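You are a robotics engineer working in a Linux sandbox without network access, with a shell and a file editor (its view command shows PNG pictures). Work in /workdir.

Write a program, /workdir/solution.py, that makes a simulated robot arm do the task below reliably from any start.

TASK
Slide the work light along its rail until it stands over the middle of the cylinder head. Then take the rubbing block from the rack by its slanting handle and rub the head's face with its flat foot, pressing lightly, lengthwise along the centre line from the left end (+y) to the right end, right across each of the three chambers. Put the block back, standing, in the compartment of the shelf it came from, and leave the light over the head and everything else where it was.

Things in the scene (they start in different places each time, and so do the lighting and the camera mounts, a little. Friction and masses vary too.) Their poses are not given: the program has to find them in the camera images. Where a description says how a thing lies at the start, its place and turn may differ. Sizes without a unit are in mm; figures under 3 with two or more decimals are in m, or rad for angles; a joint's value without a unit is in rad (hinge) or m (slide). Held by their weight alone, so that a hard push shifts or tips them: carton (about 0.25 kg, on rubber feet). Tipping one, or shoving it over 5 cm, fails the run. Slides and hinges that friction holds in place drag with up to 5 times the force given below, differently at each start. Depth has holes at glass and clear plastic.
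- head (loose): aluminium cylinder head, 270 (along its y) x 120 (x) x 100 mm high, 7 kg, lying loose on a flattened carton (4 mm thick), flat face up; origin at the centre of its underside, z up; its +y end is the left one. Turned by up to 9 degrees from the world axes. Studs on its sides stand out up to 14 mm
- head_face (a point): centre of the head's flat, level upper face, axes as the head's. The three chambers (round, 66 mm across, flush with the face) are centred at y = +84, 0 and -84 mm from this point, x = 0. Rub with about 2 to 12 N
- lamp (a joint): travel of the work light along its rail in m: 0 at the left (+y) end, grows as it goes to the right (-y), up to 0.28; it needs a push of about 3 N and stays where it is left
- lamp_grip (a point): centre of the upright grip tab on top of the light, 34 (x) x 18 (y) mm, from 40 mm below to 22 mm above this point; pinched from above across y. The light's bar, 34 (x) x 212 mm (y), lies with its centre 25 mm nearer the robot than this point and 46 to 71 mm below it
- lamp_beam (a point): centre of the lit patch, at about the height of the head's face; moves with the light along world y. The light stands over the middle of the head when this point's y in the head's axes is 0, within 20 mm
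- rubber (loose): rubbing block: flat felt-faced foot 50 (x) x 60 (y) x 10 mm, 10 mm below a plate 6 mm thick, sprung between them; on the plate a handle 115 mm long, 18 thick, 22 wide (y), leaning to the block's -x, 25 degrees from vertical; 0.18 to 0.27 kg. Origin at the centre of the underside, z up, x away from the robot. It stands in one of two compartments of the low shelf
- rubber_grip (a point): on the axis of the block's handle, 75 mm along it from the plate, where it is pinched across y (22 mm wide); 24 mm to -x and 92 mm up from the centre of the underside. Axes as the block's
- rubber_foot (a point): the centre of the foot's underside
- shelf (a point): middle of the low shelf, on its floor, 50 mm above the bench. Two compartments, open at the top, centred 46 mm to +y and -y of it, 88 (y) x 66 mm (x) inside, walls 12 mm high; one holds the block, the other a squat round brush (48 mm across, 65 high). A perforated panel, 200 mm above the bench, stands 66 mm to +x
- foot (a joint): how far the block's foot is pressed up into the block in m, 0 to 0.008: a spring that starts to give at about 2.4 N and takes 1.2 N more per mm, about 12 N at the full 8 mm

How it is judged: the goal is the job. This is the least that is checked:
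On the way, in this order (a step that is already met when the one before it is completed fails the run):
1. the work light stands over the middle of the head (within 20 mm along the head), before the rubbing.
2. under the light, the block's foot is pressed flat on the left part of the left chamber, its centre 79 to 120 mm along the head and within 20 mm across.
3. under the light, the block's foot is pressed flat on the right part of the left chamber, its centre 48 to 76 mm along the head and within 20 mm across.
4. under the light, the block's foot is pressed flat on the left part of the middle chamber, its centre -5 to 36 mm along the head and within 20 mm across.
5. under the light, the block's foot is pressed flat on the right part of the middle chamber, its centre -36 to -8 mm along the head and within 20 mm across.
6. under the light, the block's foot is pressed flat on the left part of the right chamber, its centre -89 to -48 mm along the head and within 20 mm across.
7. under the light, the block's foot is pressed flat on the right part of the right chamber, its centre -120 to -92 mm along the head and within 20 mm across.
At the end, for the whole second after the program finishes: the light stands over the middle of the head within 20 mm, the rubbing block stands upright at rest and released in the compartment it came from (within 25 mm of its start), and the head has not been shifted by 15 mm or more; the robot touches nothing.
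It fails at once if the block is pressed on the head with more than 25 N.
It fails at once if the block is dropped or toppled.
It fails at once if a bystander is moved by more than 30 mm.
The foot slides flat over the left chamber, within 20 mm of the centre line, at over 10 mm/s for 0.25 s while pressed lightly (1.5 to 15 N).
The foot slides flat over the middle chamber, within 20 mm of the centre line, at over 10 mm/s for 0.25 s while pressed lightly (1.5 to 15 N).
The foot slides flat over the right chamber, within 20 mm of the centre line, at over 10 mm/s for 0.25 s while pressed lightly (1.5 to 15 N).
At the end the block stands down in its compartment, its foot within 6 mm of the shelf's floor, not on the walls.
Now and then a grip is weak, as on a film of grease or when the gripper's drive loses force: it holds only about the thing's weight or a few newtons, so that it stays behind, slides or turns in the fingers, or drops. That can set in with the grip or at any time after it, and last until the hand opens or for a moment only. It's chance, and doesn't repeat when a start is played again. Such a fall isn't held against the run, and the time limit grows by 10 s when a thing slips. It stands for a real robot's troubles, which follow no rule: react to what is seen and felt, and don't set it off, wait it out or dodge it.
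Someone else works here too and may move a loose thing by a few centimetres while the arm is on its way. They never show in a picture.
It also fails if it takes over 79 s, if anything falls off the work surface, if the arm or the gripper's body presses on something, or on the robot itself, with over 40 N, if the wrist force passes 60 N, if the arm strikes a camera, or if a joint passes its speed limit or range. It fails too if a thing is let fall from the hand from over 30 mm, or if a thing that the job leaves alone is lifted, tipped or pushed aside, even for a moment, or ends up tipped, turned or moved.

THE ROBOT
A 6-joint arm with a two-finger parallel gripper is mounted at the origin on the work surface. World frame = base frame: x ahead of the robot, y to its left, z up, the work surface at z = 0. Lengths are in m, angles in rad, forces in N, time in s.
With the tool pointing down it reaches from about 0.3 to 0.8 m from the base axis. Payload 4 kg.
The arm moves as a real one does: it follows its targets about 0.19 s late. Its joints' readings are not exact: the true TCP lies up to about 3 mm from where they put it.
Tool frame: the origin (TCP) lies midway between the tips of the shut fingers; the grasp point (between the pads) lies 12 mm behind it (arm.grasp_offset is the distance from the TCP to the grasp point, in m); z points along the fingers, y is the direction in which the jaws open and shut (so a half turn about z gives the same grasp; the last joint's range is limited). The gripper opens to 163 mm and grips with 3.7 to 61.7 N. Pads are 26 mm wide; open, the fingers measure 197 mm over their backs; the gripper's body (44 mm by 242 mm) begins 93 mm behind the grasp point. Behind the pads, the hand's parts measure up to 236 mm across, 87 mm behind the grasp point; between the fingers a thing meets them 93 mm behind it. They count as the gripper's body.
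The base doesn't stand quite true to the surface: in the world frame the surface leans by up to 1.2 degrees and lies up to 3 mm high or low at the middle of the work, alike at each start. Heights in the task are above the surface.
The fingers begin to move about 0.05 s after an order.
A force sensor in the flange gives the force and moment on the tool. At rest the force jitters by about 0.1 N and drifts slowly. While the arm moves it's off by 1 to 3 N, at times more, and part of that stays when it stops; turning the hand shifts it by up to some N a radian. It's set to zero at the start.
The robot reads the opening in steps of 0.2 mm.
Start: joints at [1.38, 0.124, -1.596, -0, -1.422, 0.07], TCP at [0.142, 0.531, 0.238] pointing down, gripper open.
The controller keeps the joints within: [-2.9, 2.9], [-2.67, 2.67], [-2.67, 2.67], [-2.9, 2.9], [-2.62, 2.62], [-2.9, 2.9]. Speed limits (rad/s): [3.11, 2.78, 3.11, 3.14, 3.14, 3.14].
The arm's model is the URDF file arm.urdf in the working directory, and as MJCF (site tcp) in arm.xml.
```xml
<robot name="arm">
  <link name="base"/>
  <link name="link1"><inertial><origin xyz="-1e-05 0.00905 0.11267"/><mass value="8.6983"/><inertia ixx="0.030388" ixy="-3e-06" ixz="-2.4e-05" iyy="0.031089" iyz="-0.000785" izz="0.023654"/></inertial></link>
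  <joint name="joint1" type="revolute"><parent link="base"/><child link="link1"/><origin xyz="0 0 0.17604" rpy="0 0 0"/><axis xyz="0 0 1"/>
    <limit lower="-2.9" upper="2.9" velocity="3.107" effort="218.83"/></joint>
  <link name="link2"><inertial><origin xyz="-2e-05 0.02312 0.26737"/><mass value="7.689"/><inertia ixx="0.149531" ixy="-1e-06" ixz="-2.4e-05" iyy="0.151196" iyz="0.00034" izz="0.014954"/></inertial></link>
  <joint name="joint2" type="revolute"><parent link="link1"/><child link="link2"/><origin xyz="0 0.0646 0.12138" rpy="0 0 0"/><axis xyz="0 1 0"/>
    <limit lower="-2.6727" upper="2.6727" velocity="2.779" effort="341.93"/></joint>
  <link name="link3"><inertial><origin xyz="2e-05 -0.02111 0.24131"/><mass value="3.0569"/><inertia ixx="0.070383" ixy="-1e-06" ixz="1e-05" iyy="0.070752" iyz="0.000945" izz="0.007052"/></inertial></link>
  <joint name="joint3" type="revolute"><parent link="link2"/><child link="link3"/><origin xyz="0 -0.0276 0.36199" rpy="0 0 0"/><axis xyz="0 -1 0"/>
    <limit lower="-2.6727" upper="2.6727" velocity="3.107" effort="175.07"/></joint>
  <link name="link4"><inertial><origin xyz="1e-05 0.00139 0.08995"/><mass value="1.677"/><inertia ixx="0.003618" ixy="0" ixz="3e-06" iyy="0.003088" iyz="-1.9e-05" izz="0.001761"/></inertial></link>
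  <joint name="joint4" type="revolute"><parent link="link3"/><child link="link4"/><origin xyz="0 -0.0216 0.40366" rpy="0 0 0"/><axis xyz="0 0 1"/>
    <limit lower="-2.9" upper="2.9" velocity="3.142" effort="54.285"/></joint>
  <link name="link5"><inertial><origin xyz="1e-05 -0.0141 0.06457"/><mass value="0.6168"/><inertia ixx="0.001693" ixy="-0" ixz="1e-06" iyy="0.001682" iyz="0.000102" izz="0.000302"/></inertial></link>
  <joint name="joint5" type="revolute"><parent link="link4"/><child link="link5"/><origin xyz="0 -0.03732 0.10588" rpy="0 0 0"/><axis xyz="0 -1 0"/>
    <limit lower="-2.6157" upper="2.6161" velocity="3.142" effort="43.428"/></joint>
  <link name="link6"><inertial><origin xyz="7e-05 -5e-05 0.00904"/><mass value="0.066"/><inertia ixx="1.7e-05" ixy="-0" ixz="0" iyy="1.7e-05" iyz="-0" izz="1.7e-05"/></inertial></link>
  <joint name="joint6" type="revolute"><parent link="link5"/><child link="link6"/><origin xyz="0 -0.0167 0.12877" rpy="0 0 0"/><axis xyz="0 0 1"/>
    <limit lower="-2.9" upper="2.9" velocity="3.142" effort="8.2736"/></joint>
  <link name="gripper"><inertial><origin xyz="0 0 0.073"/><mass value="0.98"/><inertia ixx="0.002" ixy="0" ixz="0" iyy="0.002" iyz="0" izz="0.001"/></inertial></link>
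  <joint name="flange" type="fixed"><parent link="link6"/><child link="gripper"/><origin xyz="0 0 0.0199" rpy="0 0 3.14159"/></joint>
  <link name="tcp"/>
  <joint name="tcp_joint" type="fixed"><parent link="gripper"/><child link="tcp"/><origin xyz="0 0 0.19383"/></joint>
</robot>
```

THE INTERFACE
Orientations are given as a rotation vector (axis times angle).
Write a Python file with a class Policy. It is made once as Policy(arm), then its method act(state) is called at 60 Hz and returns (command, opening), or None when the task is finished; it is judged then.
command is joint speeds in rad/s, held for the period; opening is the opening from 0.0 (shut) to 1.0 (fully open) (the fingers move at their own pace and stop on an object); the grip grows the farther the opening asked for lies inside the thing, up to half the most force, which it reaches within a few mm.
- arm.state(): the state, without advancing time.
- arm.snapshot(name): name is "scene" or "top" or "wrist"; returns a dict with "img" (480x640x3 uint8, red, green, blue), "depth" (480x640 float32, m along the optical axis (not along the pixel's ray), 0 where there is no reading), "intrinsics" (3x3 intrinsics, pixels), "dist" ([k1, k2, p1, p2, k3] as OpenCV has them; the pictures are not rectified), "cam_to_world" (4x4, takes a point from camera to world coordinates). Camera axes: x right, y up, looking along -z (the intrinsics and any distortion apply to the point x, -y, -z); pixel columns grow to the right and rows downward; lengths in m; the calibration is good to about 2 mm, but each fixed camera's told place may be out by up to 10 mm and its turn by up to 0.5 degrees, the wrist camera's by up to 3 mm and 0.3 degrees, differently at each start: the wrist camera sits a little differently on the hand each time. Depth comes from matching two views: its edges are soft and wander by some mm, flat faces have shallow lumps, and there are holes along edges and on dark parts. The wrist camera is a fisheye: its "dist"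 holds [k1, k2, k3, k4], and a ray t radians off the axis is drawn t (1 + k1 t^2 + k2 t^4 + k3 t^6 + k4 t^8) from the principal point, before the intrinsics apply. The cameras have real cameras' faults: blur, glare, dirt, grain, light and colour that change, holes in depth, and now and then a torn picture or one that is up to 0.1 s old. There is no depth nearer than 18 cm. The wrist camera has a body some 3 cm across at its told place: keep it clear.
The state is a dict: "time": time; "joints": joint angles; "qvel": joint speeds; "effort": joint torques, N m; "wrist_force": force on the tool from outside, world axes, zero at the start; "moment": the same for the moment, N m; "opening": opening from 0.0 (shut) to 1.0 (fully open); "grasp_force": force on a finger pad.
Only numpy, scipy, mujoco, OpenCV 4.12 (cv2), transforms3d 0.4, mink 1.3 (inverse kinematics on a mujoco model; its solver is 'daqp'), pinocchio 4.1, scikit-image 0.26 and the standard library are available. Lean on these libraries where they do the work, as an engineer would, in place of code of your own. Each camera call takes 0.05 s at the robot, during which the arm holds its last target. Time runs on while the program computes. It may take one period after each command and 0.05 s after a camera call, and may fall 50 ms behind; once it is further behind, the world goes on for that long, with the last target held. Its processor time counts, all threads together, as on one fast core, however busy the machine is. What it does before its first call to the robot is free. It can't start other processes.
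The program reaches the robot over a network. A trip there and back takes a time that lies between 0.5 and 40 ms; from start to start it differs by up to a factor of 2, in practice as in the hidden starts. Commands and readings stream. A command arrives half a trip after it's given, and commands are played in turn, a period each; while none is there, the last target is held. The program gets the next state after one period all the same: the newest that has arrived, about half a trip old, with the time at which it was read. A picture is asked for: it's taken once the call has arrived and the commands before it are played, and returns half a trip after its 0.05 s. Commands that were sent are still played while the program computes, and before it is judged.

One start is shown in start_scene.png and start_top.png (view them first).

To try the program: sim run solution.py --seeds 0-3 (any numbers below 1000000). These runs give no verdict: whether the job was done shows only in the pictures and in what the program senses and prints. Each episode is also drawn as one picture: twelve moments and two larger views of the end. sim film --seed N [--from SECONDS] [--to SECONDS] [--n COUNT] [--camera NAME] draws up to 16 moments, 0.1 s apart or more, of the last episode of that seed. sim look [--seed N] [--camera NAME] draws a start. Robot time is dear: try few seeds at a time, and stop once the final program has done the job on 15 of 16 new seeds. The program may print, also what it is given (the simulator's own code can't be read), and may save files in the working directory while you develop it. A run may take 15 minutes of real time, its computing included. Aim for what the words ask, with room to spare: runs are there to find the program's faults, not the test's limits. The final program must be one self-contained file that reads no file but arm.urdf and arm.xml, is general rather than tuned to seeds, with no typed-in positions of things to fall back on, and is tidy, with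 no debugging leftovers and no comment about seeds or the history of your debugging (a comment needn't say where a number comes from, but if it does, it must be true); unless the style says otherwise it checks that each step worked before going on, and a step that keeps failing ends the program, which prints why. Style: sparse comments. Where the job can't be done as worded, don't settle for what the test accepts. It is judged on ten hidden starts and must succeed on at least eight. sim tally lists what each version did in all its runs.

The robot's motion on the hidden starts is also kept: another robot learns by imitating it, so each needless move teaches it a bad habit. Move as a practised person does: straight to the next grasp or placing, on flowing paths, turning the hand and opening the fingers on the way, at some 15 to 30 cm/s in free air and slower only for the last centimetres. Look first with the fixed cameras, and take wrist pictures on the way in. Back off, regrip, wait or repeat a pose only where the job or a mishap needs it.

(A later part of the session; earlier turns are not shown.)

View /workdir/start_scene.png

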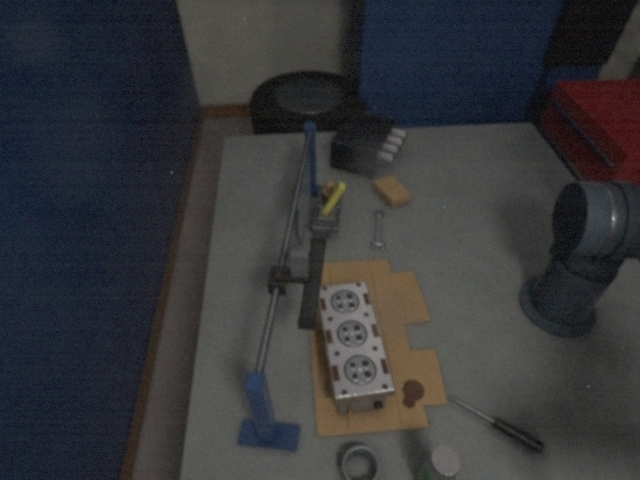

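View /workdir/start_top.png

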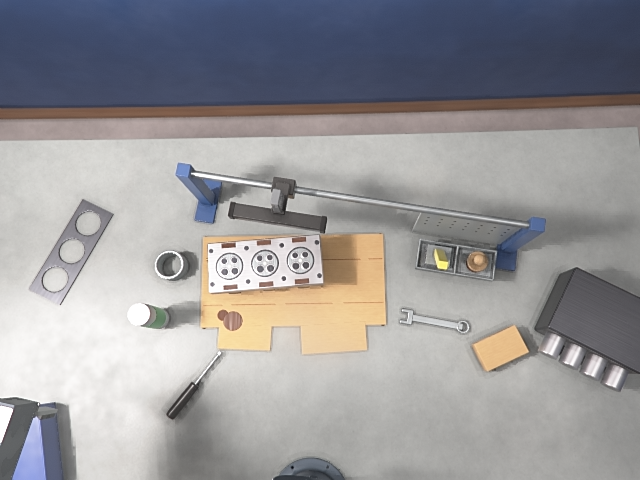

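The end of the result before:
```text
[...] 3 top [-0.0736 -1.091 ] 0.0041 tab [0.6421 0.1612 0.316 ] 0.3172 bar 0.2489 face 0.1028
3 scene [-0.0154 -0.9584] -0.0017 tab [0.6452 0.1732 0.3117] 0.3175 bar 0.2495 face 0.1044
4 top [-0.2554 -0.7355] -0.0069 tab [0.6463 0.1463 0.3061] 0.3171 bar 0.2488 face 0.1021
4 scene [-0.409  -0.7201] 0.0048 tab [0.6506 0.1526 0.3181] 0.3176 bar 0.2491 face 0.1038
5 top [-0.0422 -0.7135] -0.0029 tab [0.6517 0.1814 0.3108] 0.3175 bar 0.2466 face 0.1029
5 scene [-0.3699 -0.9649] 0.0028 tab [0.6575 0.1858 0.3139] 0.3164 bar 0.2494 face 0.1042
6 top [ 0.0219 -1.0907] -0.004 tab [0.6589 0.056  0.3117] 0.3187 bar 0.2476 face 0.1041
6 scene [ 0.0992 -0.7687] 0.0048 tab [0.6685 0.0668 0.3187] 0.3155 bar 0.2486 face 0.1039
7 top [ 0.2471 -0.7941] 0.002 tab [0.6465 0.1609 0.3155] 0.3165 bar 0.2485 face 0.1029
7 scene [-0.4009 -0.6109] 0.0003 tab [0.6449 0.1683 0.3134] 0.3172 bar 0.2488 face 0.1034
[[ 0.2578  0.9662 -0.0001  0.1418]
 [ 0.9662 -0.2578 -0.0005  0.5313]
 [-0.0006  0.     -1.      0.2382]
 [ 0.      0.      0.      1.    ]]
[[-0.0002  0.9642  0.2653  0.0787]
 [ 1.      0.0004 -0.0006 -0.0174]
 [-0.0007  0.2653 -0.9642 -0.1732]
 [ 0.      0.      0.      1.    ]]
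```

```bash
cd /workdir; cat > dev/explore.py <<'E'
import numpy as np, pickle, time, mujoco
from scipy.spatial.transform import Rotation as Rot
DT=1/60
def R(yaw,tilt): return Rot.from_euler('ZY',[yaw,-tilt]).as_matrix()@np.diag([1,-1,-1.])
class Policy:
    def __init__(s, arm):
        s.arm=arm; s.m=mujoco.MjModel.from_xml_path('arm.xml'); s.d=mujoco.MjData(s.m); s.g=None; s.log=[]; s.sn=[]; s.op=1.
    def fk(s,q):
        s.d.qpos[:]=q; mujoco.mj_kinematics(s.m,s.d); mujoco.mj_comPos(s.m,s.d); return s.d.site_xpos[0].copy(), s.d.site_xmat[0].reshape(3,3).copy()
    def step(s,x):
        q=s.q.copy()
        for _ in range(2):
            p,r=s.fk(q); J=np.zeros((6,6)); mujoco.mj_jacSite(s.m,s.d,J[:3],J[3:],0)
            q+=np.linalg.solve(J,np.r_[x[:3]-p,Rot.from_matrix(R(x[3],x[4])@r.T).as_rotvec()])
        v=(q-s.q)/DT; s.q=q; s.x=x
        s.log.append(dict(s.st,x=x,q=q,op=s.op))
        return v,s.op
    def go(s,x,T,snap=None):
        a=s.x.copy(); n=int(T*60)
        for i in range(1,n+1):
            u=i/n; yield s.step(a+(np.array(x)-a)*(u**3*(10-15*u+6*u*u)))
            if snap and i%snap==0: s.snap('wrist','mv')
    def wait(s,T): yield from s.go(s.x,T)
    def snap(s,n,tag):
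        t=s.arm.state()['time']; d=s.arm.snapshot(n); d.update(name=n,tag=tag,t0=t,st=s.arm.state()); s.sn.append(d)
    def run(s):
        s.q=s.st['joints'].copy(); p,r=s.fk(s.q); s.x=np.r_[p,np.arctan2(r[1,0],r[0,0]),0]
        for _ in range(4): s.snap('top','before')
        s.snap('scene','before')
        tab=np.array([.652,.058,.297]); yaw=-.155
        s.op=.45
        yield from s.go([.45,.25,.40,.3,0],2,20); yield from s.wait(.5); s.snap('wrist','a')
        yield from s.go([*tab[:2],.37,yaw,0],1.5,20); yield from s.wait(.5); s.snap('wrist','b')
        yield from s.go([*tab[:2],.288,yaw,0],1); yield from s.wait(.5); s.snap('wrist','c')
        s.op=0; yield from s.wait(1)
        e=tab+.13*np.array([np.sin(yaw),-np.cos(yaw),0])
        yield from s.go([*e[:2],.288,yaw,0],2); yield from s.wait(.5)
        s.op=.4; yield from s.wait(.5)
        yield from s.go([*e[:2],.37,yaw,0],1)
        yield from s.go([.50,-.2,.33,yaw,.35],1.5,20); yield from s.wait(.5); s.snap('wrist','d')
        yield from s.go([.50,-.39,.27,yaw,.43],1.5,20); yield from s.wait(.5); s.snap('wrist','e')
        yield from s.go([.52,-.40,.21,yaw,.43],1); yield from s.wait(.5); s.snap('wrist','f')
        yield from s.go([.45,-.35,.30,yaw,.43],1)
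        yield from s.go([.43,0,.23,0,.43],2); yield from s.wait(.5); s.snap('wrist','g'); s.snap('top','g'); s.snap('scene','g')
        yield from s.go([.35,.35,.35,.7,0],2)
        yield from s.go([.142,.531,.238,1.31,0],2);yield from s.wait(.5)
        for _ in range(4): s.snap('top','after')
        s.snap('scene','after')
        pickle.dump((s.log,s.sn),open('/workdir/data/ex.pkl','wb'))
    def act(s, st):
        s.st=st
        if s.g is None: s.g=s.run()
        return next(s.g,None)
E
sim run dev/explore.py --seeds 2; ls pics
cat > dev/v.py <<'E'
import sys;sys.path.insert(0,'dev')
from u import *
log,sn=pickle.load(open('data/ex.pkl','rb'))
rows=[]
for s in sn:
    if s['name']=='wrist' and s['tag']!='mv':
        P=cloud(s);z=np.nan_to_num(P[...,2],nan=-1)
        c=cv2.applyColorMap(np.clip(z/.4*255,0,255).astype(np.uint8),cv2.COLORMAP_TURBO);c[z==-1]=255
        rows.append(np.vstack([s['img'][:,:,::-1],c]))
cv2.imwrite('/tmp/a.png',np.vstack([np.hstack(rows[:3]),np.hstack(rows[3:6])]))
f=lambda t:np.mean([s['img'][:,:,::-1] for s in sn if s['name']=='top' and s['tag']==t],0)
a,b=f('before'),f('after')
g=[s['img'][:,:,::-1] for s in sn if s['tag']=='g']
cv2.imwrite('/tmp/b.png',np.vstack([np.hstack([a,b,np.clip(128+4*(b*a.mean()/b.mean()-a),0,255)]),np.hstack(g)]).astype(np.uint8))
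E
python dev/v.py
```

View /tmp/a.png

View /tmp/b.png

```text
seed 2: stopped at 27.35 s: the program stopped with an error, or used up its computing time (27.35 s)
  peaks (forces smoothed over 0.04 s; joint_speed as a share of its limit): {'wrist_N': 14.27, 'joint_speed': 0.28}
  printed:
    Traceback (most recent call last):
      File "/workdir/dev/explore.py", line 53, in act
        return next(s.g,None)
      File "/workdir/dev/explore.py", line 49, in run
        pickle.dump((s.log,s.sn),open('/workdir/data/ex.pkl','wb'))
        ~~~~~~~~~~~^^^^^^^^^^^^^^^^^^^^^^^^^^^^^^^^^^^^^^^^^^^^^^^^
    OSError: [Errno 27] File too large
seed 2 drawn, picture: /workdir/pics/film_9_2.png
1 run
film_9_2.png
Traceback (most recent call last):
  File "/workdir/dev/v.py", line 3, in <module>
    log,sn=pickle.load(open('data/ex.pkl','rb'))
           ~~~~~~~~~~~^^^^^^^^^^^^^^^^^^^^^^^^^^
_pickle.UnpicklingError: pickle data was truncated
```

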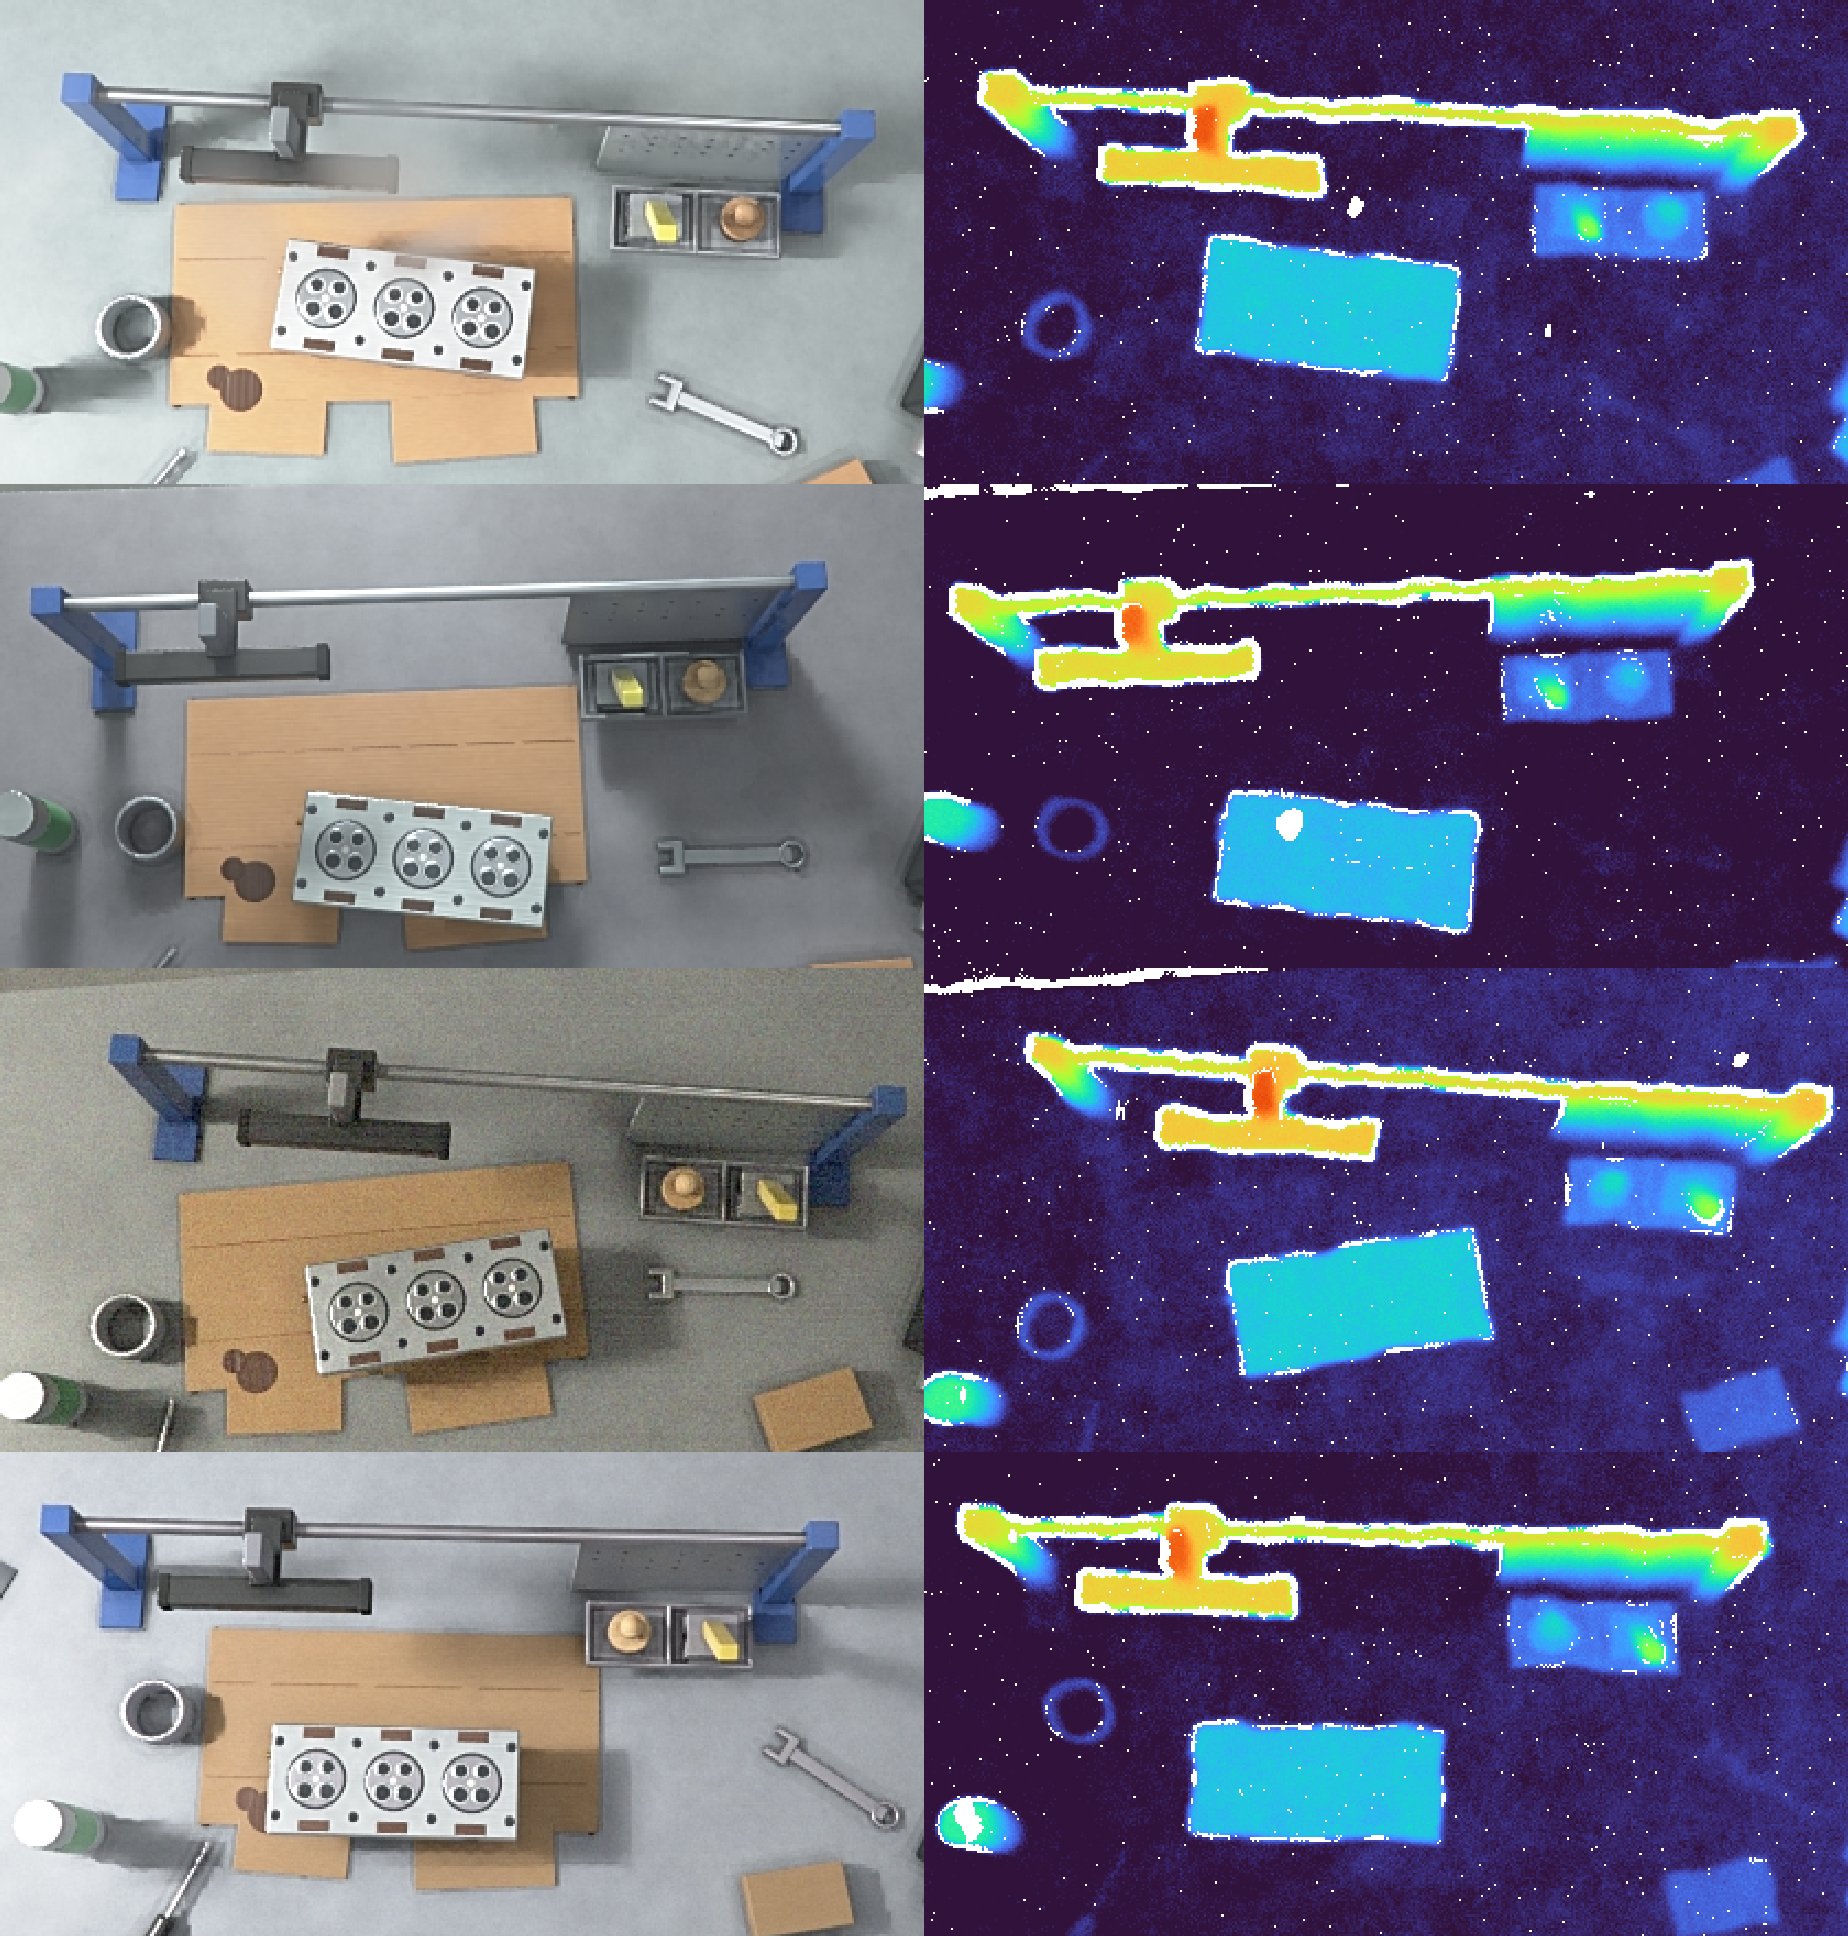

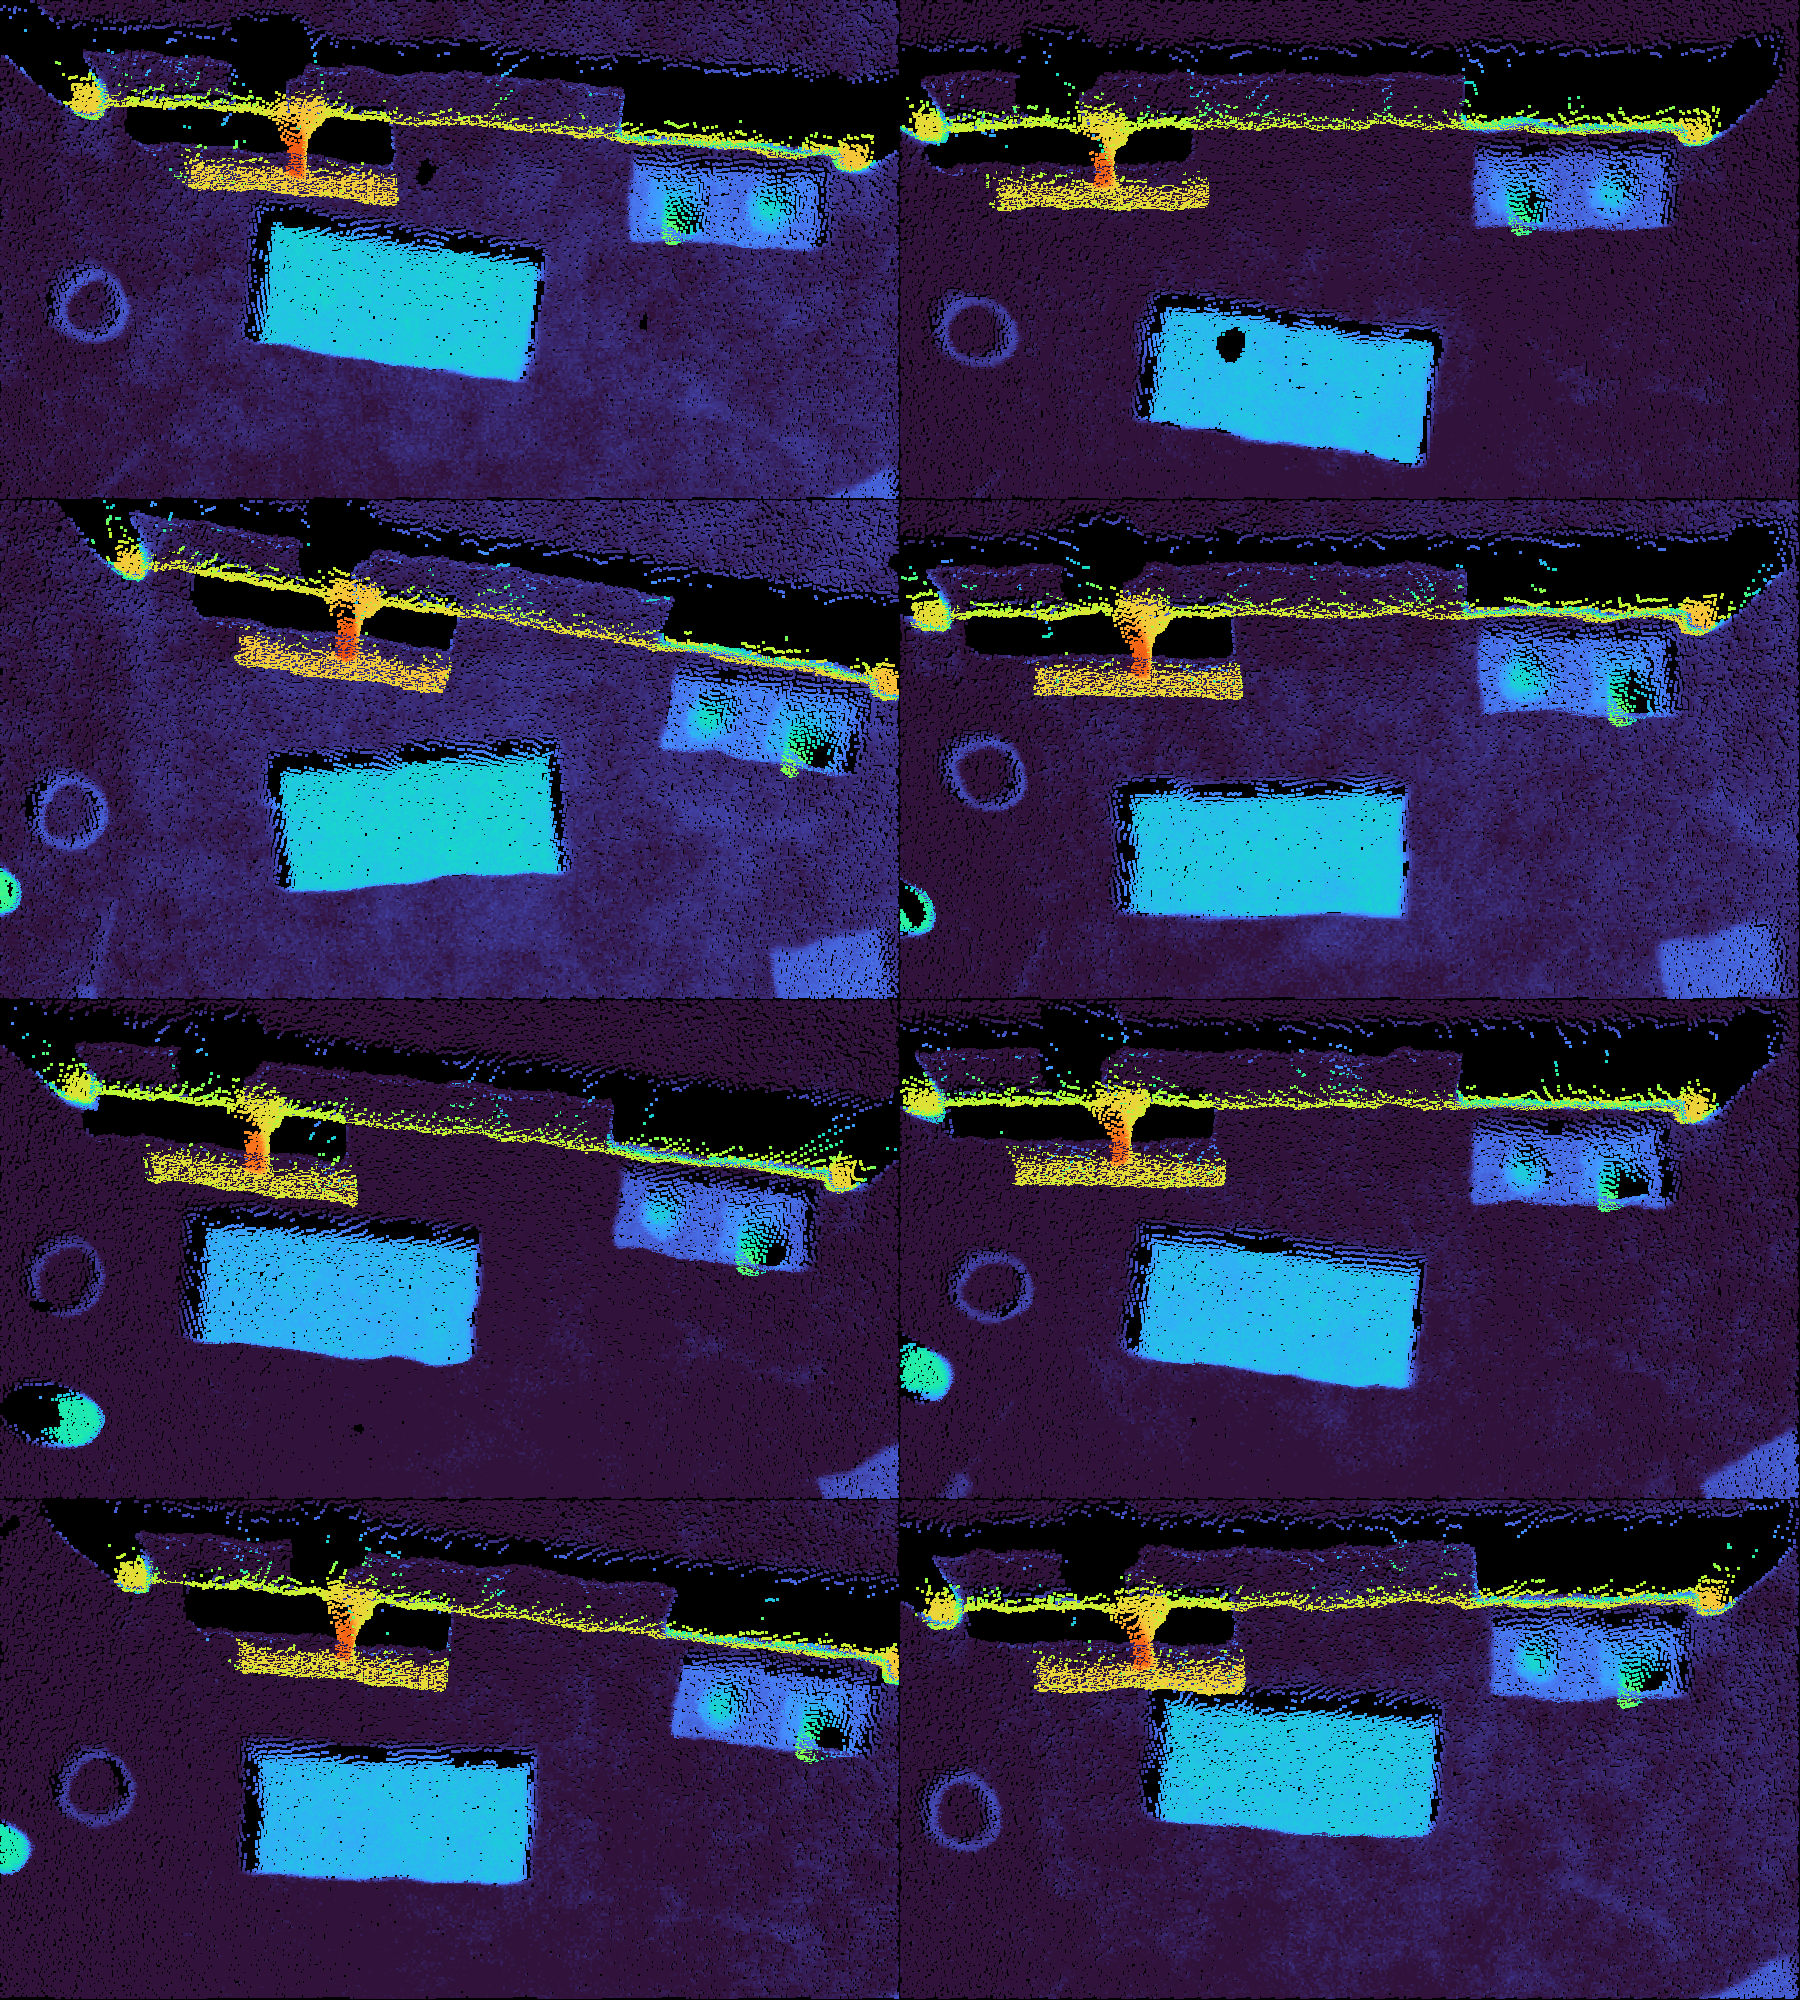

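```bash
cd /workdir; ls -la data/ex.pkl; rm data/ex.pkl; mkdir -p data/ex
python - <<'E'
s=open('dev/explore.py').read()
s=s.replace("pickle.dump((s.log,s.sn),open('/workdir/data/ex.pkl','wb'))","pickle.dump(s.log,open('/workdir/data/ex/log.pk','wb'))\n        for i,d in enumerate(s.sn): pickle.dump(d,open('/workdir/data/ex/%03d.pkl'%i,'wb'))")
open('dev/explore.py','w').write(s)
s=open('dev/v.py').read()
s=s.replace("log,sn=pickle.load(open('data/ex.pkl','rb'))","import glob;sn=[pickle.load(open(f,'rb')) for f in sorted(glob.glob('data/ex/*.pkl'))]")
open('dev/v.py','w').write(s)
E
sim run dev/explore.py --seeds 2 && python dev/v.py
```

```text
-rw-r--r-- 1 agent agent 67108864 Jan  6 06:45 data/ex.pkl
seed 2: ran (28.81 s, 0.16 s of it while the program computed)
  peaks (forces smoothed over 0.04 s; joint_speed as a share of its limit): {'wrist_N': 14.27, 'joint_speed': 0.28}
seed 2 drawn, picture: /workdir/pics/film_10_2.png
1 run
```

View /tmp/a.png

View /tmp/b.png

View /workdir/pics/film_10_2.png

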